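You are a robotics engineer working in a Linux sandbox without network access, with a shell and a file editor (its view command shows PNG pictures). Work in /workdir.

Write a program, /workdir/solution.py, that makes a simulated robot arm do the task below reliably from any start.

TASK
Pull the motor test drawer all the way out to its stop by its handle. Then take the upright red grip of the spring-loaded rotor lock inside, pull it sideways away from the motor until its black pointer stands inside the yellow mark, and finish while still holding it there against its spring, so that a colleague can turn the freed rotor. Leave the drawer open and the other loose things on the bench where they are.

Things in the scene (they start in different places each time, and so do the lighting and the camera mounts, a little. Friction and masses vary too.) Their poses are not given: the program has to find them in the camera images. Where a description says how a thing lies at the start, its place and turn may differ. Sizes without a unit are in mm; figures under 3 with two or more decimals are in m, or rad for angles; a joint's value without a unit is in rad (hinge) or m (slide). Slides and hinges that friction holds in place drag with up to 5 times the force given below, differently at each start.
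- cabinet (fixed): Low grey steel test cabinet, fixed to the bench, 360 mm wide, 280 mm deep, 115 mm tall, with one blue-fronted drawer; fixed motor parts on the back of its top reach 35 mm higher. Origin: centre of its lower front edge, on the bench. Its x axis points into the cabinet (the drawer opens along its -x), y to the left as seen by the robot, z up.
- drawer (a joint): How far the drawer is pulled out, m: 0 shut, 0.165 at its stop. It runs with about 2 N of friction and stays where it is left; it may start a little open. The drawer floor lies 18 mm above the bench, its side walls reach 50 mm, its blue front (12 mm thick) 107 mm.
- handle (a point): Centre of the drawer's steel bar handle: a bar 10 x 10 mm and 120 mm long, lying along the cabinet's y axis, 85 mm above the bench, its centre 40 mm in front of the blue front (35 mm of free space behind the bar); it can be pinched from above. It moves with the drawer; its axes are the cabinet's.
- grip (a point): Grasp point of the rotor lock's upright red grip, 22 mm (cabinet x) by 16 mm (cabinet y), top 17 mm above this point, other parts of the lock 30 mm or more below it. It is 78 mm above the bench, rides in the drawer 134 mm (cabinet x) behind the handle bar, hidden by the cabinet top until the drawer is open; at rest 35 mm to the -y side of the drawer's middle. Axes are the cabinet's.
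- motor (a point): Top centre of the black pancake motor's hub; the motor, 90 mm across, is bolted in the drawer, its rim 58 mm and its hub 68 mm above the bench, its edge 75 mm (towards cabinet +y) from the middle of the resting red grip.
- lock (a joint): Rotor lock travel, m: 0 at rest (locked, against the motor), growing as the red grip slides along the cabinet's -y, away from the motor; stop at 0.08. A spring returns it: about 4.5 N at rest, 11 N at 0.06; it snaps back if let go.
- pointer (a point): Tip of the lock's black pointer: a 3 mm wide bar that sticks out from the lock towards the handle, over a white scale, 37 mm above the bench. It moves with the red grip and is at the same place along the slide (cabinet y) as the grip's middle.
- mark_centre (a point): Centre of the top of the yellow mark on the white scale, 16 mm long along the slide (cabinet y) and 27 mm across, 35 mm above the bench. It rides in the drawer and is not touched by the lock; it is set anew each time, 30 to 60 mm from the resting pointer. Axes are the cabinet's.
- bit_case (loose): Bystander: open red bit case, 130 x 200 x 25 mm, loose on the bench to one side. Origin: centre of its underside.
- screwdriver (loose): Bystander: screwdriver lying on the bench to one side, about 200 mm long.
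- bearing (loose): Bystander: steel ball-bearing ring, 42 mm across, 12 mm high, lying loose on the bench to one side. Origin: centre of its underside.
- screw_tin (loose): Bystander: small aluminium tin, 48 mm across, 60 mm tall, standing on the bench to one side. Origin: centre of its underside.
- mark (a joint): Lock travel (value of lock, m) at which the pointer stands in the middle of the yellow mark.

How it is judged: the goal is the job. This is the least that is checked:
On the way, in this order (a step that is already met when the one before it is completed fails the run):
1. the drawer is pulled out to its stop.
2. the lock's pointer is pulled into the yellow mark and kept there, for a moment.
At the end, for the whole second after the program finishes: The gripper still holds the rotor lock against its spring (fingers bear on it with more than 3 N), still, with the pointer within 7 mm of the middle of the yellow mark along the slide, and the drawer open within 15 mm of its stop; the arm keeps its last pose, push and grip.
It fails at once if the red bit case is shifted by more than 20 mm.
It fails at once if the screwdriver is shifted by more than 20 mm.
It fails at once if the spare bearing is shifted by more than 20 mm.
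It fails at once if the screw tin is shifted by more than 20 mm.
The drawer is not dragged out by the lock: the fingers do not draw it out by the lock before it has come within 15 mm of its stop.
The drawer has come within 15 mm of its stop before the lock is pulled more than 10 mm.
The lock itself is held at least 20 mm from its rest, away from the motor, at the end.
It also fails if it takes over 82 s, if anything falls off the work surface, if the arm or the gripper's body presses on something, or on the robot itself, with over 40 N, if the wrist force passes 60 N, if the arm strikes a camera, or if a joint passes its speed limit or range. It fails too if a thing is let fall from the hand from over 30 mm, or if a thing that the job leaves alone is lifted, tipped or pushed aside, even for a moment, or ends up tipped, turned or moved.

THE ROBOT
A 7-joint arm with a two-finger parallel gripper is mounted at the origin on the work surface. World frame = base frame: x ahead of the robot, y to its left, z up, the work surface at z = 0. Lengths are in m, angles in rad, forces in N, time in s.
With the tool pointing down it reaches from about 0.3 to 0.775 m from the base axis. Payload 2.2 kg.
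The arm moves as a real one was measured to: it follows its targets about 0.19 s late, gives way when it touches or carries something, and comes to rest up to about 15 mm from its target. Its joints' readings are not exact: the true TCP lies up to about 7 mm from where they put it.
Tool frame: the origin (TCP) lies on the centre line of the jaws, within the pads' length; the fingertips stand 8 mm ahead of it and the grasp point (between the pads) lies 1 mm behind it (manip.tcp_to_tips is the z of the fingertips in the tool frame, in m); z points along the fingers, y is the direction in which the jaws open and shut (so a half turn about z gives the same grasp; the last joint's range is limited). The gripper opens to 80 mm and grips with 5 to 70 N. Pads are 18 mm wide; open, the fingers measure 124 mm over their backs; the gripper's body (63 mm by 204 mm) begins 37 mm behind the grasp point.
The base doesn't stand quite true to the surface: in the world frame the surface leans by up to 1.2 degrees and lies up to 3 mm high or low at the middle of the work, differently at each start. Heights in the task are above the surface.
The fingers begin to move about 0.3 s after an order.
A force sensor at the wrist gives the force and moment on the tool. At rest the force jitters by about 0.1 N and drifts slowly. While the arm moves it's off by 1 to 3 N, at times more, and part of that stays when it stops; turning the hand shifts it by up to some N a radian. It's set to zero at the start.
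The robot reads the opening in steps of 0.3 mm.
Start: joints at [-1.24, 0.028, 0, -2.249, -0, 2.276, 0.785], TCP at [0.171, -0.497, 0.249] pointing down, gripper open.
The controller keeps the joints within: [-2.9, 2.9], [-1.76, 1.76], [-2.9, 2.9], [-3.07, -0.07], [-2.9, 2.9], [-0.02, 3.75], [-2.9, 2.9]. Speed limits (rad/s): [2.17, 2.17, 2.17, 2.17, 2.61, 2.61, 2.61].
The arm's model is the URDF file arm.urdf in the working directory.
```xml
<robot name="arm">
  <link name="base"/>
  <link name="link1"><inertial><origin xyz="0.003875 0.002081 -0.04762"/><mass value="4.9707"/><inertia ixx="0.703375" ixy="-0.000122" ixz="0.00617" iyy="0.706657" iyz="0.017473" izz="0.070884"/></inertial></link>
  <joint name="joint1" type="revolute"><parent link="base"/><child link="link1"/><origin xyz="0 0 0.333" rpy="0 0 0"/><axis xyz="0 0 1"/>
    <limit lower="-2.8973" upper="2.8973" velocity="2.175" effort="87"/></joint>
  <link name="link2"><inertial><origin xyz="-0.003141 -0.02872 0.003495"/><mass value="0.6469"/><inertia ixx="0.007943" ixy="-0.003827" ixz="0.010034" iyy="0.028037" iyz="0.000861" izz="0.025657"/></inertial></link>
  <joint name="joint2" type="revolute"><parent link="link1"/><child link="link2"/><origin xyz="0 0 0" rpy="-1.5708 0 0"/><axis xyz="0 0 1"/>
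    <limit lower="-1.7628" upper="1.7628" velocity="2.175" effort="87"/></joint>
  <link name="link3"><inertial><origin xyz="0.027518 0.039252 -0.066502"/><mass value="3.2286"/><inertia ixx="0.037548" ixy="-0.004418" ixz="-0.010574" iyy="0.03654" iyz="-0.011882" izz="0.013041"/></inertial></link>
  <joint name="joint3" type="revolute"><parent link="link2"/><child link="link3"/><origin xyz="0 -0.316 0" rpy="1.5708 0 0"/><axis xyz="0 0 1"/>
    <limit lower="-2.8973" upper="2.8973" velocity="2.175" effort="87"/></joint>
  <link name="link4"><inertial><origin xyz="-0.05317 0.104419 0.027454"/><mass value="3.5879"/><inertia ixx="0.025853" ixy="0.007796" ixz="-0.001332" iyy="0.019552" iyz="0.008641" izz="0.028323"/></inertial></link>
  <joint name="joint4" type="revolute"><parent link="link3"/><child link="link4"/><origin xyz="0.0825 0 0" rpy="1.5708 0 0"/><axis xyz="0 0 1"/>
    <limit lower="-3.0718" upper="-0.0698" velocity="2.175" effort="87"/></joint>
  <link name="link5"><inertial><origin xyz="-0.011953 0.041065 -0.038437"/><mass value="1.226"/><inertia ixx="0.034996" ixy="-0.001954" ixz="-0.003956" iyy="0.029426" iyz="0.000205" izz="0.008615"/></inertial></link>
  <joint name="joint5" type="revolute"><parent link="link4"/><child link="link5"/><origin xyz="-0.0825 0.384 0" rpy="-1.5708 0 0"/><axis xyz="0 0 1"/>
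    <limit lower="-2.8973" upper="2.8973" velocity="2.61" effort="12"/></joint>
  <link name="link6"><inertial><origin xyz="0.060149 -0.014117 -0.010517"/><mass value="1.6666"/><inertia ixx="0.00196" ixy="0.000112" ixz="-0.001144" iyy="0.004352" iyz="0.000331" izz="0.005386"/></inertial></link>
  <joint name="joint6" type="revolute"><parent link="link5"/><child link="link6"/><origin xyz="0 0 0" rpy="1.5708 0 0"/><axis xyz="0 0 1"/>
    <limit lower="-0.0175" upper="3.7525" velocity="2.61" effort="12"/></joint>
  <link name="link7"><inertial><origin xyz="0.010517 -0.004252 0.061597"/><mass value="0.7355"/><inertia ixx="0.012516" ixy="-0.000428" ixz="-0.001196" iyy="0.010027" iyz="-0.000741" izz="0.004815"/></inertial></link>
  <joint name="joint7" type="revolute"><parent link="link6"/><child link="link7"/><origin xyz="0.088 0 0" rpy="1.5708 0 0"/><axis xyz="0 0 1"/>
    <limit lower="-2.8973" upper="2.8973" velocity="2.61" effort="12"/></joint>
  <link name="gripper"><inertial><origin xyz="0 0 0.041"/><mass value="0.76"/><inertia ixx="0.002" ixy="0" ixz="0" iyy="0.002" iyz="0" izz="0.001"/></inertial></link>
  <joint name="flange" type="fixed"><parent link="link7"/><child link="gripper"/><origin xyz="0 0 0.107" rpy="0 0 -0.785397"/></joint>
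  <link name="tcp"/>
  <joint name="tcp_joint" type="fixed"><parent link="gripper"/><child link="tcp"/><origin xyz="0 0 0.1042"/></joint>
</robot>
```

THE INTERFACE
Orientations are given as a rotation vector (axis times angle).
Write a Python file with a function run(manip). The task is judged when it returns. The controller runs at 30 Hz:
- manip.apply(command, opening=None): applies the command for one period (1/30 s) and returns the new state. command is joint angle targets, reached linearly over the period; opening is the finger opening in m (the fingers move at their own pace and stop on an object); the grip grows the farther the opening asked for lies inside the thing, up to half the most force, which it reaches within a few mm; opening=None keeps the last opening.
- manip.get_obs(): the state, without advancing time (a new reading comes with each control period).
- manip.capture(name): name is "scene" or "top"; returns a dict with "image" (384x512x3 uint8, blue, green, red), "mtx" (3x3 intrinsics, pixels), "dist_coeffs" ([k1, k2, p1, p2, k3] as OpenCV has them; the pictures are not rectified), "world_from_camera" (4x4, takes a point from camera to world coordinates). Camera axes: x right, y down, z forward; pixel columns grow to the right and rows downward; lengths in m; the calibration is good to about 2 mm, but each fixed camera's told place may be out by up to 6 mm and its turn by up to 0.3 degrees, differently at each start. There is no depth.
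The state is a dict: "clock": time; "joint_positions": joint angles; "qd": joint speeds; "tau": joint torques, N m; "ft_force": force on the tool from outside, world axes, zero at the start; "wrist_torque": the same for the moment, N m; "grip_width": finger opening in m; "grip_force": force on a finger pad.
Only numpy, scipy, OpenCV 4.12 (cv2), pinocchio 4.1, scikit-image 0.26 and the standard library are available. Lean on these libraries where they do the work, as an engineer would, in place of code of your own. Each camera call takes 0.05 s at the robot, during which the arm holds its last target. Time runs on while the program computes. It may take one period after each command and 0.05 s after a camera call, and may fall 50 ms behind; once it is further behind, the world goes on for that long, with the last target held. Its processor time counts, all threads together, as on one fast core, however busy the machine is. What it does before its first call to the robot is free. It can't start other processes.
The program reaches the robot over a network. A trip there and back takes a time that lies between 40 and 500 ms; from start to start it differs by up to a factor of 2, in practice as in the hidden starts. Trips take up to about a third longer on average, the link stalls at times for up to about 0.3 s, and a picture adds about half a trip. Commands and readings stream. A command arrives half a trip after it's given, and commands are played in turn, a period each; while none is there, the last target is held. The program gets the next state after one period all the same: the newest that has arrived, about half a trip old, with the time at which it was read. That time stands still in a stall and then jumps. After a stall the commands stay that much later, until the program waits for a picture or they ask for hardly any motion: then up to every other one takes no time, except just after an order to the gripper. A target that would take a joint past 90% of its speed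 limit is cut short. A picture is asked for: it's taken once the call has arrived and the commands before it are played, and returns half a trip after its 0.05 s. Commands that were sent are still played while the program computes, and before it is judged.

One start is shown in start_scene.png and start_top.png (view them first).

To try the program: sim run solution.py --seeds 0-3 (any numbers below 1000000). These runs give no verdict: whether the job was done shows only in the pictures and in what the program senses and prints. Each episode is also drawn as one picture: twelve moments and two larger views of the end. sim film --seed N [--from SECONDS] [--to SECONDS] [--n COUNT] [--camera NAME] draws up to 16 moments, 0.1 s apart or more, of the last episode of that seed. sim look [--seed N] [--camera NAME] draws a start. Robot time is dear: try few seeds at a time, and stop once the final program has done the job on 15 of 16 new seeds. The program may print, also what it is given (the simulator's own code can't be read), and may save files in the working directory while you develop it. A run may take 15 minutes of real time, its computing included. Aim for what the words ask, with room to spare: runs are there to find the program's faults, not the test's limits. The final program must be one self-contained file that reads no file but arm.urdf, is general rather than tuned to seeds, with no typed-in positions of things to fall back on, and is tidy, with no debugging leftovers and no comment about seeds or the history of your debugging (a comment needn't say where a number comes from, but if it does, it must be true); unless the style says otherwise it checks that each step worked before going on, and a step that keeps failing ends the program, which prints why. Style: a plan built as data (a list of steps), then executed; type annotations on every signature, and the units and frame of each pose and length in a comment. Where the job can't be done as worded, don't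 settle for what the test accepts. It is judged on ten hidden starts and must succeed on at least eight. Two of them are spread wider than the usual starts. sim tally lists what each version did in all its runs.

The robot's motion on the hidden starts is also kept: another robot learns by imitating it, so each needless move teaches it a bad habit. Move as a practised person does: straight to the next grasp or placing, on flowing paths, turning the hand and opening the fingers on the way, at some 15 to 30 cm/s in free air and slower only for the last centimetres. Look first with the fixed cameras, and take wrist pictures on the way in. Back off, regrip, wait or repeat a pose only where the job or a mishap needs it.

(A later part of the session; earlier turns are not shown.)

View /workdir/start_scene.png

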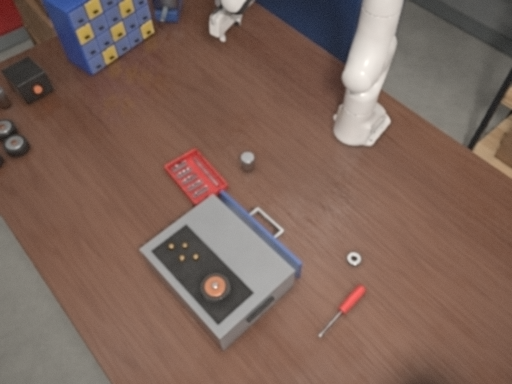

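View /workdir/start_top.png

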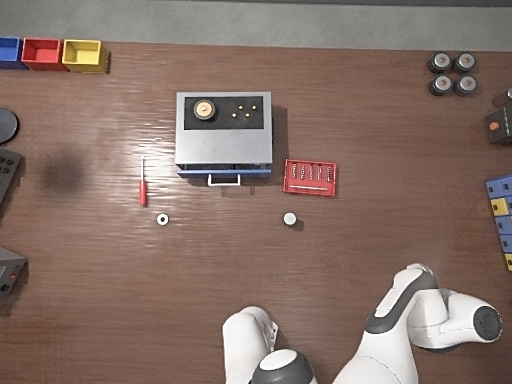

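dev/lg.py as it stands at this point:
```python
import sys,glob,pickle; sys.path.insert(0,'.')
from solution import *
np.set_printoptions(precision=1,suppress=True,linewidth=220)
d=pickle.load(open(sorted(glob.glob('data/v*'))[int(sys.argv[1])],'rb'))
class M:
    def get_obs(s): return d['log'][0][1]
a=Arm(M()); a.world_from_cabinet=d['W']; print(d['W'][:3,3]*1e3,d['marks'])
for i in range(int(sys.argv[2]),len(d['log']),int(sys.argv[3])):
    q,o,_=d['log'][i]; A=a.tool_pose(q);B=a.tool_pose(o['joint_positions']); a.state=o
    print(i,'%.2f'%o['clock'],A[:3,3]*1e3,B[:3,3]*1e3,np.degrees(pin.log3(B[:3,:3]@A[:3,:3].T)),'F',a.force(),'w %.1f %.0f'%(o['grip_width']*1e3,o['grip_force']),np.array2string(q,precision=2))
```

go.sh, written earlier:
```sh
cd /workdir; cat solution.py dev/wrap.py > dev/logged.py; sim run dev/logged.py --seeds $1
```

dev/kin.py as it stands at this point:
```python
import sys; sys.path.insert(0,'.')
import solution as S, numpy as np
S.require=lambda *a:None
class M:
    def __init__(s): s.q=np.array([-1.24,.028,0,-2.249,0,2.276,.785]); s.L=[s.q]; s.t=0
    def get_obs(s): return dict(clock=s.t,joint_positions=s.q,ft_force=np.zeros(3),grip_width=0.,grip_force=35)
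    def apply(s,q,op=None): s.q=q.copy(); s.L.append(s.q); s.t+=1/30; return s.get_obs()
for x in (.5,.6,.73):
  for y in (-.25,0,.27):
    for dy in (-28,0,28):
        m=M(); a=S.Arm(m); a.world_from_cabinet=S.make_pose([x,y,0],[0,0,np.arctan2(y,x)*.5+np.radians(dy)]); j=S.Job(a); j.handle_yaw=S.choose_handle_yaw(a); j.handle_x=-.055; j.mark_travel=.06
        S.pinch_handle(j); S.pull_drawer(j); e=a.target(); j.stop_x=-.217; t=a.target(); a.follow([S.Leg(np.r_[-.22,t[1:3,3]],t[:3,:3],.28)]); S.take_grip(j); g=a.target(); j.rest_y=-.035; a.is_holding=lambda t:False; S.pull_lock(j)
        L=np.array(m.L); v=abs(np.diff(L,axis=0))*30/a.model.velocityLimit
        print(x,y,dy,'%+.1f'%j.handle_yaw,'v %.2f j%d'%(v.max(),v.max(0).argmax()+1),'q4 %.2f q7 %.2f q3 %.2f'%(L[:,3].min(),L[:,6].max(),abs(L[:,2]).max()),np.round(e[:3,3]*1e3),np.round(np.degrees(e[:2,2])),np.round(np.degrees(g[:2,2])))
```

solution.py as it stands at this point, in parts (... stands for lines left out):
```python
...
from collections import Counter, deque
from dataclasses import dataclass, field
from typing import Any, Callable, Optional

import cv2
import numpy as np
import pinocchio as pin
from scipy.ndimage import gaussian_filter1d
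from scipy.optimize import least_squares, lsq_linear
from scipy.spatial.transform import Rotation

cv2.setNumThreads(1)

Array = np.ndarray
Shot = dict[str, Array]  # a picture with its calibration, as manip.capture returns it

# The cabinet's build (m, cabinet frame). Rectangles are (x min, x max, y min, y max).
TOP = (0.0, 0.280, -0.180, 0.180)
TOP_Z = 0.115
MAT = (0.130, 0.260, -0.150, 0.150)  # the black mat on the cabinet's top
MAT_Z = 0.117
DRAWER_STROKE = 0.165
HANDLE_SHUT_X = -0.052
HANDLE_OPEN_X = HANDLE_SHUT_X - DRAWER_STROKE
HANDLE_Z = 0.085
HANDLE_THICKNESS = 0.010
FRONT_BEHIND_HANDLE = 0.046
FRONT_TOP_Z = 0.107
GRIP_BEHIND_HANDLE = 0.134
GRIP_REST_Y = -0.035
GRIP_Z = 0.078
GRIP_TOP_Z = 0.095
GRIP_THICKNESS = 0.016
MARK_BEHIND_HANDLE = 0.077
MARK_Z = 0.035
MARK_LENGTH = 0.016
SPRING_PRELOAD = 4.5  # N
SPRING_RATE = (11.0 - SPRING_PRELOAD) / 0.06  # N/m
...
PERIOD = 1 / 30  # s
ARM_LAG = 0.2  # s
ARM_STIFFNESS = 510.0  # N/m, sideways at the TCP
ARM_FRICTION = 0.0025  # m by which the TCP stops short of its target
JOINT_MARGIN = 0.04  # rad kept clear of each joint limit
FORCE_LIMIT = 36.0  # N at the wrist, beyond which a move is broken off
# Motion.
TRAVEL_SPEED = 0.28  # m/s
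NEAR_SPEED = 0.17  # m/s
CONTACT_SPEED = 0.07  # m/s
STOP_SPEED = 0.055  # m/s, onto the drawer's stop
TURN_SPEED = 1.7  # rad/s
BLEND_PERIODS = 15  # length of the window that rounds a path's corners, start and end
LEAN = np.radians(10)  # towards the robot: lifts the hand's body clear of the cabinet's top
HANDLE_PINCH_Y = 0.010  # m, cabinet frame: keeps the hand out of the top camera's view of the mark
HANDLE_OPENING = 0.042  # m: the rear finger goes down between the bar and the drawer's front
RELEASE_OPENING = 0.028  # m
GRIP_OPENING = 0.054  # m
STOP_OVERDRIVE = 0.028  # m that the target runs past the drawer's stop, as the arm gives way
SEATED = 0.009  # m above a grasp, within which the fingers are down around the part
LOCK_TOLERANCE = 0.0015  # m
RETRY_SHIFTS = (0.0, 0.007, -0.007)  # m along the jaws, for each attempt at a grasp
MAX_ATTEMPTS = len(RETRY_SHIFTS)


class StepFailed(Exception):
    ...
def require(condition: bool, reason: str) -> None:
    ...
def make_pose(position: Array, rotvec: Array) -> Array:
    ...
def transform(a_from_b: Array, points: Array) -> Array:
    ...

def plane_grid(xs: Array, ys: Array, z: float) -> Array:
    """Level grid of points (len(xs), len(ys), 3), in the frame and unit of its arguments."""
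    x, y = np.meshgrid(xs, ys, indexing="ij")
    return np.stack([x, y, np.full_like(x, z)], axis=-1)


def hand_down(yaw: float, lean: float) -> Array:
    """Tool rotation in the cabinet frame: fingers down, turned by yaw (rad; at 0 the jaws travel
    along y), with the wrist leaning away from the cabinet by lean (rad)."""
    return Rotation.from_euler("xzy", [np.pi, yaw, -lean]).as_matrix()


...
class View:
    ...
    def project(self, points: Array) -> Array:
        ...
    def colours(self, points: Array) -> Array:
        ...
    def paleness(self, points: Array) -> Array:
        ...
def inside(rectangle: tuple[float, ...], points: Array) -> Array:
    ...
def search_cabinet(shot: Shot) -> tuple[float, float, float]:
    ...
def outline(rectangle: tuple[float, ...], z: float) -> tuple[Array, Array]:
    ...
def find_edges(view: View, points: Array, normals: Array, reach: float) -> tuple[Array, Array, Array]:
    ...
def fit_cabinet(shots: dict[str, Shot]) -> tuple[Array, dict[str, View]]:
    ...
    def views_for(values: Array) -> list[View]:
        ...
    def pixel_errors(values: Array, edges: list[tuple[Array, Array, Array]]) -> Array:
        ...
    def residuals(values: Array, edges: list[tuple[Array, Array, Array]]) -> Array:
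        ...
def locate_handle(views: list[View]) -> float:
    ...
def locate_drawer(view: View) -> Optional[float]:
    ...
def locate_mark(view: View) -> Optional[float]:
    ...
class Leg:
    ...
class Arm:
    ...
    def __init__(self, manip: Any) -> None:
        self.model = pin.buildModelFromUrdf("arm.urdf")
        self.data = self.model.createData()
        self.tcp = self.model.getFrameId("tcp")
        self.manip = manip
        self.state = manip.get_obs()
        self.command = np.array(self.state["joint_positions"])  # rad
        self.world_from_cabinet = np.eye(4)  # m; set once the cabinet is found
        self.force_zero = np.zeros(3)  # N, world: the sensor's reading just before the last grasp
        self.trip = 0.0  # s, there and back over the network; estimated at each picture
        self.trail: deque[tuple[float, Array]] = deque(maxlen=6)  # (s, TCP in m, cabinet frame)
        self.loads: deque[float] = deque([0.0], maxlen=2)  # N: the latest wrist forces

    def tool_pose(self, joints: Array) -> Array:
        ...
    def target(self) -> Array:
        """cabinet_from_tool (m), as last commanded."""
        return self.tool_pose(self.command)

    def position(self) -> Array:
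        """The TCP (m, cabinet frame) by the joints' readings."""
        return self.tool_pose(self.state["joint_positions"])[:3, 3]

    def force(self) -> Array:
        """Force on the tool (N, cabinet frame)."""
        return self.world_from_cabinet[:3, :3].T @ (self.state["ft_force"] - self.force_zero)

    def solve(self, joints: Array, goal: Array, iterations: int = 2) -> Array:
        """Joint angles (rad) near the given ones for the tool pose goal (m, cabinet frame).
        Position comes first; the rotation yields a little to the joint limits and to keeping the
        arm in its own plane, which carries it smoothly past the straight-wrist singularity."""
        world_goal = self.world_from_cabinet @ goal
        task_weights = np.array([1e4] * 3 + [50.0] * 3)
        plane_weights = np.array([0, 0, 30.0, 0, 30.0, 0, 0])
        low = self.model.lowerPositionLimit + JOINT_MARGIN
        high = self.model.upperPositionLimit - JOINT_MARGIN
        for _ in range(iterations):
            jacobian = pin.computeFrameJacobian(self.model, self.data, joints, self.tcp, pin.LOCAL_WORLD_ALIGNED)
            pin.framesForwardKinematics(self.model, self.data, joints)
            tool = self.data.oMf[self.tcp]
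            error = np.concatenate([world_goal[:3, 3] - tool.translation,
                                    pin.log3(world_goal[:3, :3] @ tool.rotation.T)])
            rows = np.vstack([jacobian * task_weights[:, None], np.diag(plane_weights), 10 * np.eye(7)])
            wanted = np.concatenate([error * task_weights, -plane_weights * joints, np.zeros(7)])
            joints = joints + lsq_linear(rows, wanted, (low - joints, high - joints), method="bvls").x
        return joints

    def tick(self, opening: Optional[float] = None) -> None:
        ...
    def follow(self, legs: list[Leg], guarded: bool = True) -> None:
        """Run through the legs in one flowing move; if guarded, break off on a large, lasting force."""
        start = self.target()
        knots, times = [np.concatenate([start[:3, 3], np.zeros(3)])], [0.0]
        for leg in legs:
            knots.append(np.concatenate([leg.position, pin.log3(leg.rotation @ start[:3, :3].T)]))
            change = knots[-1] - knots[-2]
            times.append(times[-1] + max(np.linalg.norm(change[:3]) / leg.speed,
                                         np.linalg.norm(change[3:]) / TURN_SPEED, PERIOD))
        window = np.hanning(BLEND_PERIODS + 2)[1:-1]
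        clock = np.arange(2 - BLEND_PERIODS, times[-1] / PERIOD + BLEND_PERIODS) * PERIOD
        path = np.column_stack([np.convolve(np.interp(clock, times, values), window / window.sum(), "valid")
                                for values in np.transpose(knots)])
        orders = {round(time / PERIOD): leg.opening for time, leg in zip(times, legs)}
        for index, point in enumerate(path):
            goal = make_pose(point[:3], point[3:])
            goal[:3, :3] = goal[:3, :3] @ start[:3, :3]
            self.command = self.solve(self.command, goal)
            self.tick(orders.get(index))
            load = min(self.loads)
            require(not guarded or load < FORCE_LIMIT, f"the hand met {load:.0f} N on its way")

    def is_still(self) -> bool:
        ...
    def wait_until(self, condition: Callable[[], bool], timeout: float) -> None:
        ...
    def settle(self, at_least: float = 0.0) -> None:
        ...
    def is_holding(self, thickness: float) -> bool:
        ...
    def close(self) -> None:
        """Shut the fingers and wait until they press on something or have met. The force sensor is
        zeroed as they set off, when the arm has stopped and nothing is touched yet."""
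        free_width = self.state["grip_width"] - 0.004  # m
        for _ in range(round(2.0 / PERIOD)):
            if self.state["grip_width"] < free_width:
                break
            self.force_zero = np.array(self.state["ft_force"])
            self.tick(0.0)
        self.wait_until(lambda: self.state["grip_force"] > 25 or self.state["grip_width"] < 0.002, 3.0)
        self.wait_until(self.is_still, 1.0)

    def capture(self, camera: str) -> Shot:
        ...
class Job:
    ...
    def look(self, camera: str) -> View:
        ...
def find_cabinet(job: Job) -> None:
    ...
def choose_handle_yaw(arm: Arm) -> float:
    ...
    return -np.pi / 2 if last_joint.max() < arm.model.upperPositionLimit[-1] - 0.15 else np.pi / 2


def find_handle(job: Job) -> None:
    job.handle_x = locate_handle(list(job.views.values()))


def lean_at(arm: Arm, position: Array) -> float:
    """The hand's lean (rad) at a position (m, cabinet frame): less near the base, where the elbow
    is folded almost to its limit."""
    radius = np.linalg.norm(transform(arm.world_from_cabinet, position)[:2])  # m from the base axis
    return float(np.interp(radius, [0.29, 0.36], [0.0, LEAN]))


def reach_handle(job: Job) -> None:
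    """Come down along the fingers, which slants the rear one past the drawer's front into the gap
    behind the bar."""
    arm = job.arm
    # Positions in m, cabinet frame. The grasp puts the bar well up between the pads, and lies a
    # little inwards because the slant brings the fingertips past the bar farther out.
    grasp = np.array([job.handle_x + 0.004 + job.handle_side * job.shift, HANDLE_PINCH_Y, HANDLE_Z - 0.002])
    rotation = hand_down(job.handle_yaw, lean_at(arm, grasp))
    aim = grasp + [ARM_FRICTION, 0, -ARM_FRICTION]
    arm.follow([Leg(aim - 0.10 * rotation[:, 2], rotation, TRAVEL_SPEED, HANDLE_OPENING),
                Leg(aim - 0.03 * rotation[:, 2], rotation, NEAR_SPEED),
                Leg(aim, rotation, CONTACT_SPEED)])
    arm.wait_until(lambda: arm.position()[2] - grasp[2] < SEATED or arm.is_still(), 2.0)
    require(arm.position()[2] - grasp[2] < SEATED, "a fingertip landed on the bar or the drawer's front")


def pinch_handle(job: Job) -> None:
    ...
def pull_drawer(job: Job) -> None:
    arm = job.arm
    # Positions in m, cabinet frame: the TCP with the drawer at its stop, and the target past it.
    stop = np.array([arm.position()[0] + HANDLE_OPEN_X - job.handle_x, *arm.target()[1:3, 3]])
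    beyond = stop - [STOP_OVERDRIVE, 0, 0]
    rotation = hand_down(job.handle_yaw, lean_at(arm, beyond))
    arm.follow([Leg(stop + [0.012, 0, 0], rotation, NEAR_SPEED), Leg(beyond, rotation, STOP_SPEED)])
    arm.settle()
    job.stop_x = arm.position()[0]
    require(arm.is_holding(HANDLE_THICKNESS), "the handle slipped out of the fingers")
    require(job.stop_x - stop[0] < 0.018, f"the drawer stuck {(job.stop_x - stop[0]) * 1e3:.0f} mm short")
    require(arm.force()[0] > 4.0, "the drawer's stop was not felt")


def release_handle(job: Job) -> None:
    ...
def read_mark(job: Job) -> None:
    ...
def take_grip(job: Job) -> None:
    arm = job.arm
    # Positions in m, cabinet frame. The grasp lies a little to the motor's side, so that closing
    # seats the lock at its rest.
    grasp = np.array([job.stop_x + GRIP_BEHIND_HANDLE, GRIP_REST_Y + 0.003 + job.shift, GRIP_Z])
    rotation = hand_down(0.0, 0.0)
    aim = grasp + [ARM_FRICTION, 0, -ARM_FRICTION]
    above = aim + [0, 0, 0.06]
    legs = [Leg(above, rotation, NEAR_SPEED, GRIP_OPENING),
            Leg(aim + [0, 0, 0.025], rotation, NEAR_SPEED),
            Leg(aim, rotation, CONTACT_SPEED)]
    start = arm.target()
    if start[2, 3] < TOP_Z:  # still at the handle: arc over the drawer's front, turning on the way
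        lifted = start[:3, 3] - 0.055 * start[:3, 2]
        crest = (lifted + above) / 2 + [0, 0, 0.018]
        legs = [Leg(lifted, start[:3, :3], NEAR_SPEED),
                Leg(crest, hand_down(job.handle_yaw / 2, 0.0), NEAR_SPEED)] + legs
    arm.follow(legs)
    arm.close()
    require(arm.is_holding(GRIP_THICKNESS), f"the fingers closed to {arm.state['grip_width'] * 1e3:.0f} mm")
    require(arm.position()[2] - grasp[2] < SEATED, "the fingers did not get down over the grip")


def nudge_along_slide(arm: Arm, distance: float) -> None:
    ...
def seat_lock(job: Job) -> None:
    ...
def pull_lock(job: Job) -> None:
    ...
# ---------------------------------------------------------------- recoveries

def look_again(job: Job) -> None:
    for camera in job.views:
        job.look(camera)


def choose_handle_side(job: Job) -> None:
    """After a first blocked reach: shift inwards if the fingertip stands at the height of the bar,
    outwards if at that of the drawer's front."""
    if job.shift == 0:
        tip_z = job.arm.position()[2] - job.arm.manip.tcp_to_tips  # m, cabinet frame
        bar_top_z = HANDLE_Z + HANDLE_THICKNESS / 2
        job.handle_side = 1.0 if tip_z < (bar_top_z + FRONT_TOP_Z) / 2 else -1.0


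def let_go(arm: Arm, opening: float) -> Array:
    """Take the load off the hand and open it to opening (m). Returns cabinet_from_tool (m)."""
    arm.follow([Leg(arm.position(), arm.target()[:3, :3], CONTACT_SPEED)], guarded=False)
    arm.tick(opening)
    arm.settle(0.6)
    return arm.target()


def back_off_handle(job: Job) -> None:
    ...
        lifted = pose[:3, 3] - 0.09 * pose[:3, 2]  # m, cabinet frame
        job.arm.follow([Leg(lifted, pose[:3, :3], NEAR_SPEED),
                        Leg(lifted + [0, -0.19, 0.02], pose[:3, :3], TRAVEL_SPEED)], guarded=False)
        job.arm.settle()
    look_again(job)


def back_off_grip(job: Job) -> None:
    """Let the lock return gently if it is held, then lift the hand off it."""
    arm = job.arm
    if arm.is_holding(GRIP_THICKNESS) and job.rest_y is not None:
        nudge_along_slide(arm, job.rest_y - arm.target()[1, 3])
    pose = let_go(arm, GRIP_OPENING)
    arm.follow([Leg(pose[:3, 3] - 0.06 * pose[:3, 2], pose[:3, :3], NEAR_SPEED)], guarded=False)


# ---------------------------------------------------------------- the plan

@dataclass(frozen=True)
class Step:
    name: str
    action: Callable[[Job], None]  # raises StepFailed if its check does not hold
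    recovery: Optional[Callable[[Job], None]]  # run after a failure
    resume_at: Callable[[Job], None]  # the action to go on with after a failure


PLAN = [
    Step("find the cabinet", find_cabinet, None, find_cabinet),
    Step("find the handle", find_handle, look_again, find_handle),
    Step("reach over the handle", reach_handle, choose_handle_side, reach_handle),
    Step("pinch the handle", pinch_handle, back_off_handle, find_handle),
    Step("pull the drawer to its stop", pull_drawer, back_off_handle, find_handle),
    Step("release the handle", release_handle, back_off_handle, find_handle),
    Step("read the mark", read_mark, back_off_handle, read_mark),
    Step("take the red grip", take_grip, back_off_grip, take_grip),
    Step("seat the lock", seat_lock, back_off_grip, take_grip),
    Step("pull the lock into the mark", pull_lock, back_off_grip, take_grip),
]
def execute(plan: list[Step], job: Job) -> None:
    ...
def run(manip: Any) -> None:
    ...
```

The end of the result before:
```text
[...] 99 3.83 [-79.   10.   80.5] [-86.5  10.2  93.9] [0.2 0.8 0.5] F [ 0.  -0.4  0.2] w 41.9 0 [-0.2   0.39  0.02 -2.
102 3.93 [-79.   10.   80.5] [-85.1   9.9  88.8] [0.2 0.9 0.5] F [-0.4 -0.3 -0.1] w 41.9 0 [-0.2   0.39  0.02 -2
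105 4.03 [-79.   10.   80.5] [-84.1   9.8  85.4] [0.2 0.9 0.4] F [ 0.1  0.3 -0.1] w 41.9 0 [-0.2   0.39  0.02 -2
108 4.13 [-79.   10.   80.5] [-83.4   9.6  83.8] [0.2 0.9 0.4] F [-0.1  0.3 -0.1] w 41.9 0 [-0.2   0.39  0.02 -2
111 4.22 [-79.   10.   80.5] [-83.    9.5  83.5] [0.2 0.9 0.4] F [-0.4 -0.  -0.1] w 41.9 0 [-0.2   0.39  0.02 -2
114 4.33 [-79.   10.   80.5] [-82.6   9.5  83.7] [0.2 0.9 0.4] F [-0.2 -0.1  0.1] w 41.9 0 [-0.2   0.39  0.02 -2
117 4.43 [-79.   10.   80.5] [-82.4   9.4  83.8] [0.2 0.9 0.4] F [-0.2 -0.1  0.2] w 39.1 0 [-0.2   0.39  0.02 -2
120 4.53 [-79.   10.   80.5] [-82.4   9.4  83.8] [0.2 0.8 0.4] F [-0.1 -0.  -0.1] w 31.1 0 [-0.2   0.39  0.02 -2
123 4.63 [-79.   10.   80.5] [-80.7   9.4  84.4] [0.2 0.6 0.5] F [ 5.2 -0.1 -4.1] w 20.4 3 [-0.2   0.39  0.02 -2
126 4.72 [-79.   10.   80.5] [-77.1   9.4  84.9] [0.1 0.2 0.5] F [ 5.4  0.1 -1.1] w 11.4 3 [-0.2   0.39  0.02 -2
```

```bash
cd /workdir; python3 - <<'E'
s=open('solution.py').read()
def rep(a,b):
    global s
    assert s.count(a)==1,(a,s.count(a)); s=s.replace(a,b)
rep("LEAN = np.radians(10)  # towards the robot: lifts the hand's body clear of the cabinet's top","LEAN = np.radians(20)  # towards the robot: keeps the hand clear of the drawer's front and the cabinet")
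rep("[0.29, 0.36], [0.0, LEAN]","[0.29, 0.43], [0.0, LEAN]")
rep("little inwards because the slant brings the fingertips past the bar farther out.","little inwards because the arm trails its target on the way down.")
rep("SEATED = 0.009","SEATED = 0.011")
rep('''def choose_handle_side(job: Job) -> None:
    """After a first blocked reach: shift inwards if the fingertip stands at the height of the bar,
    outwards if at that of the drawer's front."""''','''def back_off_blocked_reach(job: Job) -> None:
    """Aim the next reach inwards if the fingertip stands at the height of the bar, outwards if at
    that of the drawer's front. It may have dragged the drawer, so back off and look again."""''')
rep('''        tip_z = job.arm.position()[2] - job.arm.manip.tcp_to_tips  # m, cabinet frame
''','''        hand = job.arm.tool_pose(job.arm.state["joint_positions"])
        tips = transform(hand, np.array([[0, side * HANDLE_OPENING / 2, job.arm.manip.tcp_to_tips]
                                         for side in (-1, 1)]))  # m, cabinet frame
        rear_tip_z = tips[tips[:, 0].argmax(), 2]
''')
rep("1.0 if tip_z < (bar_top_z + FRONT_TOP_Z) / 2 else -1.0\n","1.0 if rear_tip_z < (bar_top_z + FRONT_TOP_Z) / 2 + 0.004 else -1.0\n    back_off_handle(job)\n")
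rep("reach_handle, choose_handle_side, reach_handle","reach_handle, back_off_blocked_reach, find_handle")
rep('''    stop = np.array([arm.position()[0] + HANDLE_OPEN_X - job.handle_x, *arm.target()[1:3, 3]])
''','''    # The grasp may have nudged the drawer in, so the cameras' idea of the stop bounds the hand's.
    stop_x = min(arm.position()[0] + HANDLE_OPEN_X - job.handle_x, HANDLE_OPEN_X + 0.005)
    stop = np.array([stop_x, *arm.target()[1:3, 3]])
''')
# keep the recoveries in order of use
i=s.index("def back_off_blocked_reach"); j=s.index("def let_go("); blk=s[i:j]; s=s[:i]+s[j:]
s=s.replace("def back_off_grip(",blk+"def back_off_grip(")
open('solution.py','w').write(s)
w=open('dev/wrap.py').read()
for n,o in (('inward',0.005),('inward2',0.016),('outward',-0.011)):
    open(f'dev/{n}.py','w').write(s.replace("job.handle_x + 0.004","job.handle_x + %g + 0.004"%o)+w)
E
sed -i 's/S.pinch_handle(j)/S.reach_handle(j)/' dev/kin.py; python3 dev/kin.py
r(){ sim run $1 --seeds $2 | grep -E "seed.*ran|peaks|Could|held|find the h|pinch|reach|pull the d|release|Error"; }
r dev/inward.py 9;  python3 dev/lg.py -1 84 3 2>/dev/null| head -15 | cut -c1-112;  bash dev/go.sh 110 | grep -E "ran|peaks|Could|held|pinch|reach"; python3 dev/lg.py -1 90 4 2>/dev/null| head -50 | cut -c1-112
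```

```text
0.5 -0.25 -28 +1.6 v 0.78 j1 q4 -2.97 q7 1.02 q3 0.06 [-240.   10.   80.] [5. 3.] [-0.  0.]
0.5 -0.25 0 -1.6 v 0.65 j7 q4 -2.99 q7 2.13 q3 0.05 [-240.   10.   80.] [ 4. -2.] [0. 0.]
0.5 -0.25 28 -1.6 v 1.71 j1 q4 -2.77 q7 1.60 q3 0.15 [-240.   10.   80.] [ 4. -4.] [0. 0.]
0.5 0 -28 +1.6 v 1.27 j1 q4 -3.00 q7 1.30 q3 0.09 [-240.   10.   80.] [2. 2.] [-0.  0.]
0.5 0 0 -1.6 v 0.71 j7 q4 -3.03 q7 2.39 q3 0.06 [-240.   10.   80.] [-10.  -0.] [0. 0.]
0.5 0 28 -1.6 v 1.17 j1 q4 -3.03 q7 1.87 q3 0.09 [-240.   10.   80.] [ 1. -1.] [0. 0.]
0.5 0.27 -28 +1.6 v 1.71 j1 q4 -3.03 q7 1.58 q3 0.17 [-240.   10.   80.] [5. 3.] [-0.  0.]
0.5 0.27 0 +1.6 v 0.76 j1 q4 -3.03 q7 1.01 q3 0.06 [-240.   10.   80.] [6. 3.] [-0.  0.]
0.5 0.27 28 -1.6 v 0.64 j1 q4 -2.98 q7 2.12 q3 0.09 [-240.   10.   80.] [ 6. -2.] [0. 0.]
0.6 -0.25 -28 +1.6 v 1.02 j1 q4 -2.80 q7 1.06 q3 0.08 [-240.   10.   80.] [16.  7.] [-0.  0.]
0.6 -0.25 0 -1.6 v 0.64 j7 q4 -2.83 q7 2.16 q3 0.05 [-240.   10.   80.] [16. -4.] [0. 0.]
0.6 -0.25 28 -1.6 v 1.75 j1 q4 -2.55 q7 1.60 q3 0.17 [-240.   10.   80.] [ 8. -5.] [0. 0.]
0.6 0 -28 +1.6 v 1.32 j1 q4 -2.81 q7 1.29 q3 0.13 [-240.   10.   80.] [9. 8.] [-0.  0.]
0.6 0 0 -1.6 v 0.68 j7 q4 -2.94 q7 2.38 q3 0.04 [-240.   10.   80.] [10.  0.] [0. 0.]
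0.6 0 28 -1.6 v 1.27 j1 q4 -2.84 q7 1.85 q3 0.12 [-240.   10.   80.] [ 8. -7.] [0. 0.]
0.6 0.27 -28 +1.6 v 1.77 j1 q4 -2.93 q7 1.53 q3 0.18 [-240.   10.   80.] [8. 4.] [-0.  0.]
0.6 0.27 0 -1.6 v 0.77 j1 q4 -2.90 q7 2.69 q3 0.06 [-240.   10.   80.] [18.  6.] [-0.  0.]
0.6 0.27 28 -1.6 v 0.87 j1 q4 -2.83 q7 2.07 q3 0.07 [-240.   10.   80.] [17. -7.] [0. 0.]
0.73 -0.25 -28 +1.6 v 1.20 j1 q4 -2.39 q7 1.10 q3 0.11 [-240.   10.   80.] [16.  6.] [-0.  0.]
0.73 -0.25 0 -1.6 v 0.63 j7 q4 -2.48 q7 2.18 q3 0.05 [-240.   10.   80.] [19. -3.] [0. 0.]
0.73 -0.25 28 -1.6 v 1.54 j1 q4 -2.28 q7 1.60 q3 0.19 [-240.   10.   80.] [12. -4.] [0. 0.]
0.73 0 -28 +1.6 v 1.63 j1 q4 -2.60 q7 1.29 q3 0.15 [-240.   10.   80.] [13.  7.] [-0.  0.]
0.73 0 0 -1.6 v 0.66 j7 q4 -2.62 q7 2.38 q3 0.02 [-240.   10.   80.] [20.  0.] [0. 0.]
0.73 0 28 -1.6 v 1.61 j1 q4 -2.47 q7 1.82 q3 0.14 [-240.   10.   80.] [13. -7.] [0. 0.]
0.73 0.27 -28 +1.6 v 1.40 j1 q4 -2.77 q7 1.49 q3 0.19 [-240.   10.   80.] [12.  3.] [-0.  0.]
0.73 0.27 0 -1.6 v 0.72 j1 q4 -2.73 q7 2.64 q3 0.06 [-240.   10.   80.] [18.  4.] [-0.  0.]
0.73 0.27 28 -1.6 v 1.09 j1 q4 -2.66 q7 2.01 q3 0.10 [-240.   10.   80.] [17. -6.] [0. 0.]
seed 9: ran (16.15 s, 0.08 s of it while the program computed)
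  peaks (forces smoothed over 0.04 s; joint_speed as a share of its limit): {'wrist_N': 15.46, 'joint_speed': 0.6}
    find the handle              t=0.4 [-499.3 -276.5  246.7] [-499.4 -276.5  246.7] F [-0.1 -0.   0.1] w 80.6 trip 0.13
    reach over the handle        t=3.6 [-71.5  10.   80.5] [-80.   12.4  92.7] F [-3.8  0.6  4. ] w 41.9 trip 0.13
    pinch the handle             t=4.6 [-71.5  10.   80.5] [-77.   11.5  83.8] F [-2.6  1.2  1.8] w 11.1 trip 0.13
    pull the drawer to its stop  t=6.7 [-240.    10.    80.5] [-217.1   11.7   83.8] F [10.2  0.3 -3. ] w 11.1 trip 0.13
    release the handle           t=7.6 [-220.1   10.    80.5] [-220.2    9.9   82.8] F [-0.1  0.2  0.1] w 28.0 trip 0.14
    held 60.2 mark 59.5
[ 615.2 -142.8   -2.1] [('find the cabinet', 0), ('find the handle', 0), ('reach over the handle', 92), ('pinch 
84 3.36 [-72.4  10.   83. ] [-86.9  13.5 109.5] [-0.2  1.1  0.5] F [-1.1 -0.8  1.2] w 41.9 0 [-0.36  0.42  0.09 
87 3.46 [-71.7  10.   81. ] [-83.4  12.9 100.4] [-0.1  1.1  0.5] F [-0.7 -0.6 -1. ] w 41.9 0 [-0.36  0.43  0.1  
90 3.55 [-71.5  10.   80.5] [-80.6  12.5  94.2] [-0.1  1.1  0.5] F [-0.2 -0.8 -0.7] w 41.9 0 [-0.36  0.43  0.1  
93 3.65 [-71.5  10.   80.5] [-79.2  11.9  89.8] [-0.   1.   0.5] F [-4.6  1.4  4.5] w 41.9 2 [-0.36  0.43  0.1  
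96 3.76 [-71.5  10.   80.5] [-79.1  11.4  87.9] [-0.   1.   0.5] F [-4.   0.5  3.3] w 41.9 2 [-0.36  0.43  0.1  
99 3.86 [-71.5  10.   80.5] [-79.1  11.4  87.6] [-0.   1.   0.5] F [-4.3  0.6  3.9] w 41.9 2 [-0.36  0.43  0.1  
102 3.96 [-71.5  10.   80.5] [-79.   11.4  87.6] [-0.   1.   0.5] F [-4.2  0.7  3.6] w 41.9 2 [-0.36  0.43  0.1 
105 4.06 [-71.5  10.   80.5] [-79.   11.3  87.6] [-0.   1.   0.5] F [-3.3  0.5  3. ] w 41.9 1 [-0.36  0.43  0.1 
108 4.15 [-71.5  10.   80.5] [-77.9  11.5  87.2] [0.  1.  0.5] F [ 0.1 -0.   0.2] w 36.0 0 [-0.36  0.43  0.1  -2
111 4.25 [-71.5  10.   80.5] [-76.2  11.6  86. ] [0.1 1.  0.5] F [-0.  -0.3 -0. ] w 26.3 0 [-0.36  0.43  0.1  -2
114 4.35 [-71.5  10.   80.5] [-76.9  11.5  84.4] [0.1 1.1 0.5] F [-4.3  1.7  1.6] w 16.3 2 [-0.36  0.43  0.1  -2
117 4.45 [-71.5  10.   80.5] [-77.   11.5  83.8] [0.2 1.1 0.5] F [-2.6  1.3  1.9] w 11.1 35 [-0.36  0.43  0.1  -
120 4.56 [-71.5  10.   80.5] [-77.   11.5  83.8] [0.2 1.1 0.5] F [-2.8  0.9  1.8] w 11.1 35 [-0.36  0.43  0.1  -
123 4.66 [-72.   10.   80.5] [-77.   11.5  83.8] [1.4 0.5 0.9] F [-2.8  0.9  1.8] w 11.1 35 [-0.29  0.43  0.02 -
seed 110: ran (15.79 s, 0.09 s of it while the program computed)
  peaks (forces smoothed over 0.04 s; joint_speed as a share of its limit): {'wrist_N': 19.41, 'joint_speed': 0.63}
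    reach over the handle        t=3.8 [-79.   10.   80.5] [-87.6  10.5  93.2] F [ 0.5 -0.4  0. ] w 41.9 trip 0.13
    pinch the handle             t=4.8 [-79.   10.   80.5] [-74.9  10.   86. ] F [1.5 0.3 1.2] w 11.1 trip 0.13
    held 43.5 mark 44.0
[ 613.3 -107.2   -3.2] [('find the cabinet', 0), ('find the handle', 0), ('reach over the handle', 99), ('pinch 
90 3.54 [-79.2  10.   81.1] [-97.   10.7 116.5] [-0.5  0.8  0.4] F [-0.9  0.3  0.4] w 41.9 0 [-0.23  0.41  0.04 
94 3.67 [-79.   10.   80.5] [-91.7  10.5 102.6] [-0.4  1.   0.4] F [-0.5  0.3 -0.6] w 41.9 0 [-0.23  0.41  0.04 
98 3.81 [-79.   10.   80.5] [-87.6  10.5  93.2] [-0.3  1.   0.4] F [ 0.5 -0.4  0. ] w 41.9 0 [-0.23  0.41  0.04 
102 3.94 [-79.   10.   80.5] [-84.6  10.5  86.9] [-0.3  1.   0.4] F [ 0.  -0.2 -0.1] w 41.9 0 [-0.23  0.41  0.04
106 4.08 [-79.   10.   80.5] [-82.9  10.3  83.7] [-0.3  1.   0.4] F [-0.3  0.1 -0.3] w 41.9 0 [-0.23  0.41  0.04
110 4.20 [-79.   10.   80.5] [-82.2  10.1  83. ] [-0.3  1.   0.4] F [0.  0.2 0. ] w 41.9 0 [-0.23  0.41  0.04 -2
114 4.33 [-79.   10.   80.5] [-81.8  10.   83.3] [-0.3  1.   0.4] F [-0.2 -0.   0. ] w 41.2 0 [-0.23  0.41  0.04
118 4.47 [-79.   10.   80.5] [-81.7  10.1  83.3] [-0.3  1.   0.4] F [-0.2 -0.1  0.1] w 29.4 0 [-0.23  0.41  0.04
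122 4.61 [-79.   10.   80.5] [-77.   10.1  85.3] [-0.3  0.4  0.5] F [ 6.3 -0.6 -0.8] w 16.3 3 [-0.23  0.41  0.04
126 4.73 [-79.   10.   80.5] [-74.9  10.   86. ] [-0.4  0.2  0.5] F [1.3 0.1 1.3] w 11.1 34 [-0.23  0.41  0.04 -
130 4.88 [-79.   10.   80.5] [-74.9  10.   86. ] [0.2 0.1 0.7] F [1.4 0.2 1.3] w 11.1 34 [-0.19  0.41  0.01 -2.4
134 5.01 [-81.4  10.   80.5] [-74.9  10.   86. ] [0.2 0.  0.7] F [1.2 0.2 1.5] w 11.1 34 [-0.19  0.41  0.01 -2.4
138 5.14 [-92.7  10.   80.5] [-74.9  10.   86. ] [ 0.1 -0.6  0.7] F [1.1 0.4 1.9] w 11.1 34 [-0.2   0.39  0.01 -
142 5.28 [-113.    10.    80.5] [-75.   10.   85.9] [-0.  -1.6  0.6] F [2.5 0.4 2.1] w 11.1 34 [-0.21  0.35  0.0
146 5.41 [-135.7   10.    80.5] [-75.6  10.   85.8] [-0.1 -2.9  0.6] F [6.4 0.4 3.6] w 11.1 34 [-0.22  0.32  0.0
150 5.53 [-158.3   10.    80.5] [-81.5  10.   85.7] [-0.3 -4.   0.5] F [ 8.5 -0.6  4.2] w 11.1 34 [-0.24  0.28  
154 5.67 [-180.3   10.    80.5] [-98.4  10.   85.5] [-0.3 -4.4  0.2] F [8.1 0.7 5.6] w 11.1 33 [-0.25  0.24  0.0
158 5.81 [-197.8   10.    80.5] [-120.2   10.1   85.2] [-0.2 -4.1 -0.1] F [ 6.9 -0.   5.4] w 11.1 32 [-0.26  0.2
162 5.94 [-208.3   10.    80.5] [-143.4   10.    84.9] [-0.1 -3.1 -0.2] F [6.6 1.4 4.4] w 10.7 31 [-0.26  0.2   
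166 6.08 [-215.9   10.    80.5] [-164.7   10.1   84.6] [ 0.  -2.  -0.2] F [4.8 0.8 3.8] w 10.7 31 [-0.27  0.19  
170 6.20 [-223.2   10.    80.5] [-180.1   10.1   84.4] [ 0.1 -1.4 -0.3] F [5.8 0.3 1.7] w 10.7 32 [-0.27  0.18  
174 6.33 [-230.5   10.    80.5] [-190.5   10.1   84.3] [ 0.1 -1.2 -0.3] F [ 5.1 -0.4  3.2] w 10.7 32 [-0.27  0.1
178 6.47 [-236.6   10.    80.5] [-198.8   10.1   84.3] [ 0.1 -1.1 -0.3] F [ 6.1 -0.1  3.3] w 10.7 32 [-0.28  0.1
182 6.61 [-239.5   10.    80.5] [-206.    10.2   84.2] [ 0.1 -1.2 -0.3] F [ 7.8 -0.7  2.3] w 10.7 32 [-0.28  0.1
186 6.73 [-240.    10.    80.5] [-206.    10.2   84.4] [-0.  -1.4 -0.2] F [16.4 -1.3 -7.5] w 10.7 34 [-0.28  0.1
190 6.87 [-240.    10.    80.5] [-206.    10.2   84.4] [-0.  -1.5 -0.1] F [17.3 -1.1 -8.2] w 10.7 34 [-0.28  0.1
194 7.00 [-239.2   10.    80.5] [-206.    10.2   84.4] [ 0.1 -1.6 -0.1] F [17.4 -1.  -8. ] w 10.7 34 [-0.26  0.1
198 7.14 [-230.6   10.    80.5] [-206.    10.1   84.4] [ 0.  -1.5 -0.1] F [17.4 -0.9 -8.1] w 10.7 34 [-0.25  0.1
202 7.28 [-216.4   10.    80.5] [-206.    10.1   84.4] [-0.1 -1.5 -0.1] F [17.5 -0.7 -8.1] w 10.7 34 [-0.24  0.1
206 7.41 [-209.5   10.    80.5] [-206.9   10.1   84. ] [-0.1 -1.4 -0.1] F [1.4 0.5 0.5] w 14.2 1 [-0.24  0.2  -0
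210 7.78 [-209.    10.    80.5] [-209.5   10.2   82.4] [-0.1 -0.9 -0.1] F [-0.1 -0.1  0.1] w 28.0 0 [-0.24  0.2 
214 7.91 [-209.6   10.1   82.8] [-208.9   10.4   82.6] [-0.1 -0.9 -0.1] F [-0.1 -0.   0.1] w 28.0 0 [-0.24  0.19
218 8.04 [-212.1   10.8   93.9] [-208.9   10.4   82.6] [-0.1 -0.9 -0.1] F [-0.   0.   0.1] w 28.0 0 [-0.24  0.14
222 8.18 [-215.7   11.6  113.1] [-209.1   10.4   82.5] [ 0.  -0.9 -0.5] F [0.1 0.1 0.1] w 28.0 0 [-0.24  0.05  0
226 8.31 [-212.8   10.6  130. ] [-209.4   10.4   84.1] [ 0.7 -1.8 -4.2] F [-0.5 -0.1 -0.8] w 28.0 0 [-0.24 -0.01
230 8.44 [-198.3    6.2  139.3] [-208.3   10.1   94.2] [  1.7  -4.3 -13.4] F [-1.3  1.  -0.8] w 28.0 0 [-0.24 -0
234 8.57 [-177.9    0.2  144.7] [-207.    10.1  111.3] [  1.8  -6.9 -23.1] F [-1.  -0.2  0.3] w 28.0 0 [-0.24  0
238 8.71 [-156.9   -6.   149. ] [-201.8    8.8  128.3] [  1.   -7.9 -28.5] F [-1.7 -0.2  0. ] w 28.0 0 [-0.25  0
242 8.84 [-135.9  -12.3  149.4] [-188.2    5.2  142.3] [  0.4  -6.7 -30.4] F [-0.3  1.1 -0.8] w 28.0 0 [-0.25  0
246 8.96 [-114.7  -18.6  145.8] [-172.3    0.7  153.1] [  0.4  -4.6 -32.6] F [-0.4  0.9 -0.6] w 28.0 0 [-0.25  0
250 9.11 [-93.8 -24.8 140.7] [-148.7   -5.7  161.4] [  0.3  -2.6 -31.3] F [-0.1 -1.   0.4] w 37.4 0 [-0.25  0.25
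254 9.24 [-77.3 -29.7 131.9] [-127.1  -11.6  160.3] [  0.2  -2.1 -28.6] F [ 0.6 -0.1  0.4] w 50.2 0 [-0.25  0.31
258 9.37 [-70.3 -31.8 116. ] [-107.8  -17.2  154.4] [  0.1  -1.9 -21.1] F [-0.4 -0.2  1.4] w 53.6 0 [-0.25  0.36
262 9.51 [-69.5 -32.   99.6] [-88.  -23.1 144.9] [ -0.1  -1.7 -10.4] F [ 0.9  0.7 -0.4] w 54.0 0 [-0.25  0.4   0
266 9.64 [-69.5 -32.   88.2] [-77.  -26.6 130.8] [-0.1 -1.1 -4.1] F [0.6 0.  1.6] w 54.0 0 [-0.25  0.43  0.   -2
270 9.77 [-69.5 -32.   80.2] [-74.4 -27.4 114.3] [ 0.1 -0.  -1.8] F [ 0.3  0.4 -0.2] w 54.0 0 [-0.25  0.45  0.  
274 9.91 [-69.5 -32.   76.2] [-73.7 -27.6  97.7] [ 0.2  0.4 -1. ] F [0.2 0.5 1. ] w 54.0 0 [-0.25  0.46  0.   -2
278 10.04 [-69.5 -32.   75.5] [-73.6 -27.7  86.9] [ 0.3  0.6 -0.8] F [-0.4 -0.1  0.3] w 54.0 0 [-0.25  0.46  0. 
282 10.18 [-69.5 -32.   75.5] [-73.2 -27.8  81. ] [ 0.3  0.7 -0.7] F [ 0.1 -0.1 -0.3] w 54.0 0 [-0.25  0.46  0.
```

```bash
cd /workdir; python3 - <<'E'
s=open('solution.py').read()
def rep(a,b):
    global s
    assert s.count(a)==1,(a,s.count(a)); s=s.replace(a,b)
def between(a,b,new):
    global s
    i=s.index(a); j=s.index(b,i); s=s[:i]+new+s[j:]
between("def hand_down(","# ------",'''def hand_rotation(yaw: float, fingers: Array = DOWN) -> Array:
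    """Tool rotation in the cabinet frame, with the fingers along the given unit vector and the hand
    turned by yaw (rad; at 0 the jaws travel along y)."""
    jaws = np.cross(fingers, [np.cos(yaw), np.sin(yaw), 0.0])
    jaws /= np.linalg.norm(jaws)
    return np.column_stack([np.cross(jaws, fingers), jaws, fingers])


''')
rep("from scipy.spatial.transform import Rotation\n","")
rep("# The cabinet's build","DOWN = np.array([0.0, 0.0, -1.0])\n\n# The cabinet's build")
between("def lean_at(","def reach_handle",'''def rotation_at_handle(job: Job, position: Array) -> Array:
    """Tool rotation (cabinet frame) for holding the bar at position (m, cabinet frame). The wrist
    leans towards the base, less so close to it, where the elbow is folded almost to its limit."""
    base = np.linalg.inv(job.arm.world_from_cabinet)[:3, 3]  # m, cabinet frame
    outwards = (position - base) * [1, 1, 0]
    radius = np.linalg.norm(outwards)  # m
    lean = np.interp(radius, [0.29, 0.43], [0.0, LEAN])  # rad
    return hand_rotation(job.handle_yaw, np.cos(lean) * DOWN + np.sin(lean) * outwards / radius)


''')
rep("hand_down(job.handle_yaw, lean_at(arm, grasp))","rotation_at_handle(job, grasp)")
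rep("hand_down(job.handle_yaw, lean_at(arm, beyond))","rotation_at_handle(job, beyond)")
rep("hand_down(0.0, 0.0)","hand_rotation(0.0)")
rep("hand_down(job.handle_yaw / 2, 0.0)","hand_rotation(job.handle_yaw / 2)")
rep("job.handle_x + 0.004","job.handle_x + 0.003")
rep("LEAN = np.radians(20)  # towards the robot: keeps the hand clear of the drawer's front and the cabinet","LEAN = np.radians(20)  # rad, at the handle: keeps the hand clear of the drawer's front and the cabinet")
rep('''        self.force_zero =''','''        self.world_from_goal = self.tool_pose(self.command)  # m: the tool pose last aimed for
        self.force_zero =''')
rep('''as last commanded."""
        return self.tool_pose(self.command)''','''as last aimed for."""
        return np.linalg.solve(self.world_from_cabinet, self.world_from_goal)''')
rep("def solve(self, joints: Array, goal: Array, iterations: int = 2)","def solve(self, joints: Array, world_goal: Array)")
rep("for the tool pose goal (m, cabinet frame).","for the tool pose world_goal (m, world frame).")
rep("        world_goal = self.world_from_cabinet @ goal\n","")
rep("for _ in range(iterations):","for _ in range(2):")
rep("            self.command = self.solve(self.command, goal)","            self.world_from_goal = self.world_from_cabinet @ goal\n            self.command = self.solve(self.command, self.world_from_goal)")
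rep('''        rear_tip_z = tips[tips[:, 0].argmax(), 2]
        bar_top_z = HANDLE_Z + HANDLE_THICKNESS / 2
        job.handle_side = 1.0 if rear_tip_z < (bar_top_z + FRONT_TOP_Z) / 2 + 0.004 else -1.0
''','''        rear_tip_z = tips[tips[:, 0].argmax(), 2]
        bar_top_z = HANDLE_Z + HANDLE_THICKNESS / 2
        job.handle_side = 1.0 if rear_tip_z < (bar_top_z + FRONT_TOP_Z) / 2 + 0.002 else -1.0
''')
open('solution.py','w').write(s)
w=open('dev/wrap.py').read()
for n,o in (('inward2',0.014),('outward',-0.009)):
    open(f'dev/{n}.py','w').write(s.replace("job.handle_x + 0.003","job.handle_x + %g + 0.003"%o)+w)
E
sed -i 's/e=a.target()/e=a.tool_pose(a.command)/' dev/kin.py; python3 dev/kin.py
r(){ sim run $1 --seeds $2 | grep -E "seed.*ran|peaks|Could|held|find the h|pinch|reach|pull the d|release|Error"; }
r dev/inward2.py 9; r dev/outward.py 110
```

```text
0.5 -0.25 -28 +1.6 v 0.78 j1 q4 -2.97 q7 1.02 q3 0.06 [-240.   10.   80.] [5. 3.] [-0.  0.]
0.5 -0.25 0 -1.6 v 0.65 j7 q4 -2.99 q7 2.13 q3 0.05 [-240.   10.   80.] [ 4. -2.] [0. 0.]
0.5 -0.25 28 -1.6 v 1.71 j1 q4 -2.77 q7 1.60 q3 0.15 [-240.   10.   80.] [ 4. -4.] [0. 0.]
0.5 0 -28 +1.6 v 1.27 j1 q4 -3.00 q7 1.30 q3 0.09 [-240.   10.   80.] [2. 2.] [-0.  0.]
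0.5 0 0 -1.6 v 0.71 j7 q4 -3.03 q7 2.39 q3 0.06 [-240.   10.   80.] [-10.  -0.] [0. 0.]
0.5 0 28 -1.6 v 1.17 j1 q4 -3.03 q7 1.87 q3 0.09 [-240.   10.   80.] [ 1. -1.] [0. 0.]
0.5 0.27 -28 +1.6 v 1.71 j1 q4 -3.03 q7 1.58 q3 0.17 [-240.   10.   80.] [5. 3.] [-0.  0.]
0.5 0.27 0 +1.6 v 0.76 j1 q4 -3.03 q7 1.01 q3 0.06 [-240.   10.   80.] [6. 3.] [-0.  0.]
0.5 0.27 28 -1.6 v 0.64 j1 q4 -2.98 q7 2.12 q3 0.09 [-240.   10.   80.] [ 6. -2.] [0. 0.]
0.6 -0.25 -28 +1.6 v 1.02 j1 q4 -2.80 q7 1.06 q3 0.08 [-240.   10.   80.] [16.  7.] [-0.  0.]
0.6 -0.25 0 -1.6 v 0.64 j7 q4 -2.83 q7 2.16 q3 0.05 [-240.   10.   80.] [16. -4.] [0. 0.]
0.6 -0.25 28 -1.6 v 1.75 j1 q4 -2.55 q7 1.60 q3 0.17 [-240.   10.   80.] [ 8. -5.] [0. 0.]
0.6 0 -28 +1.6 v 1.32 j1 q4 -2.81 q7 1.29 q3 0.13 [-240.   10.   80.] [9. 8.] [-0.  0.]
0.6 0 0 -1.6 v 0.68 j7 q4 -2.94 q7 2.38 q3 0.04 [-240.   10.   80.] [10.  0.] [0. 0.]
0.6 0 28 -1.6 v 1.27 j1 q4 -2.84 q7 1.85 q3 0.12 [-240.   10.   80.] [ 8. -7.] [0. 0.]
0.6 0.27 -28 +1.6 v 1.77 j1 q4 -2.93 q7 1.53 q3 0.18 [-240.   10.   80.] [8. 4.] [-0.  0.]
0.6 0.27 0 -1.6 v 0.77 j1 q4 -2.90 q7 2.69 q3 0.06 [-240.   10.   80.] [18.  6.] [-0.  0.]
0.6 0.27 28 -1.6 v 0.87 j1 q4 -2.83 q7 2.07 q3 0.07 [-240.   10.   80.] [17. -7.] [0. 0.]
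0.73 -0.25 -28 +1.6 v 1.20 j1 q4 -2.39 q7 1.10 q3 0.11 [-240.   10.   80.] [16.  6.] [-0.  0.]
0.73 -0.25 0 -1.6 v 0.63 j7 q4 -2.48 q7 2.18 q3 0.05 [-240.   10.   80.] [19. -3.] [0. 0.]
0.73 -0.25 28 -1.6 v 1.54 j1 q4 -2.28 q7 1.60 q3 0.19 [-240.   10.   80.] [12. -4.] [0. 0.]
0.73 0 -28 +1.6 v 1.63 j1 q4 -2.60 q7 1.29 q3 0.15 [-240.   10.   80.] [13.  7.] [-0.  0.]
0.73 0 0 -1.6 v 0.66 j7 q4 -2.62 q7 2.38 q3 0.02 [-240.   10.   80.] [20.  0.] [0. 0.]
0.73 0 28 -1.6 v 1.61 j1 q4 -2.47 q7 1.82 q3 0.14 [-240.   10.   80.] [13. -7.] [0. 0.]
0.73 0.27 -28 +1.6 v 1.40 j1 q4 -2.77 q7 1.49 q3 0.19 [-240.   10.   80.] [12.  3.] [-0.  0.]
0.73 0.27 0 -1.6 v 0.72 j1 q4 -2.73 q7 2.64 q3 0.06 [-240.   10.   80.] [18.  4.] [-0.  0.]
0.73 0.27 28 -1.6 v 1.09 j1 q4 -2.66 q7 2.01 q3 0.10 [-240.   10.   80.] [17. -6.] [0. 0.]
seed 9: ran (23.46 s, 0.09 s of it while the program computed)
  peaks (forces smoothed over 0.04 s; joint_speed as a share of its limit): {'wrist_N': 20.46, 'joint_speed': 0.6}
    find the handle              t=0.4 [-499.3 -276.5  246.7] [-499.4 -276.5  246.7] F [-0.1 -0.   0.1] w 80.6 trip 0.13
    reach over the handle        t=4.1 [-60.5  10.   80.5] [-58.8  14.1 107.7] F [-4.1  3.6 13.5] w 41.9 trip 0.13
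    Could not reach over the handle: a fingertip landed on the bar or the drawer's front.
    find the handle              t=8.8 [ -84.9 -166.   213.3] [ -85.6 -165.   215. ] F [-0.3 -0.1 -0.1] w 28.0 trip 0.14
    reach over the handle        t=10.7 [-49.   10.   80.5] [-59.   12.   93.2] F [-3.1  0.   2.8] w 41.9 trip 0.14
    pinch the handle             t=11.7 [-49.   10.   80.5] [-54.6  11.6  84.2] F [-2.7  1.1  1.8] w 11.1 trip 0.14
    pull the drawer to its stop  t=14.1 [-240.    10.    80.5] [-217.2   11.8   84.2] F [ 9.9  0.2 -2.4] w 11.1 trip 0.14
    release the handle           t=14.9 [-220.2   10.    80.5] [-220.5   10.1   83. ] F [0.3 0.2 0.3] w 28.0 trip 0.15
    held 60.2 mark 59.5
seed 110: ran (22.53 s, 0.1 s of it while the program computed)
  peaks (forces smoothed over 0.04 s; joint_speed as a share of its limit): {'wrist_N': 19.31, 'joint_speed': 0.63}
    find the handle              t=0.4 [-438.3 -390.5  259.2] [-438.3 -390.5  259.1] F [-0.   0.   0.1] w 80.6 trip 0.13
    reach over the handle        t=4.1 [-90.   10.   80.5] [-94.7  11.   98.2] F [-5.7  1.4 10.1] w 41.9 trip 0.13
    Could not reach over the handle: a fingertip landed on the bar or the drawer's front.
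    find the handle              t=8.5 [-124.5 -173.6  202.9] [-125.  -172.2  204.8] F [-0.1  0.1  0.1] w 28.0 trip 0.12
    reach over the handle        t=10.5 [-77.   10.   80.5] [-82.8  10.6  92. ] F [-0.1  0.  -0.2] w 41.9 trip 0.12
    pinch the handle             t=11.4 [-77.   10.   80.5] [-70.1  10.   87.1] F [2.5 0.6 2.1] w 11.4 trip 0.12
    pull the drawer to its stop  t=13.5 [-240.    10.    80.5] [-206.3   10.3   86.1] F [16.5 -0.9 -6.4] w 11.1 trip 0.12
    release the handle           t=14.4 [-209.3   10.    80.5] [-209.6   10.5   83.8] F [-0.1  0.2 -0.1] w 28.0 trip 0.19
    held 43.4 mark 44.0
Traceback (most recent call last):
  File "<stdin>", line 36, in <module>
  File "<stdin>", line 4, in rep
AssertionError: ('        self.force_zero =', 2)
```

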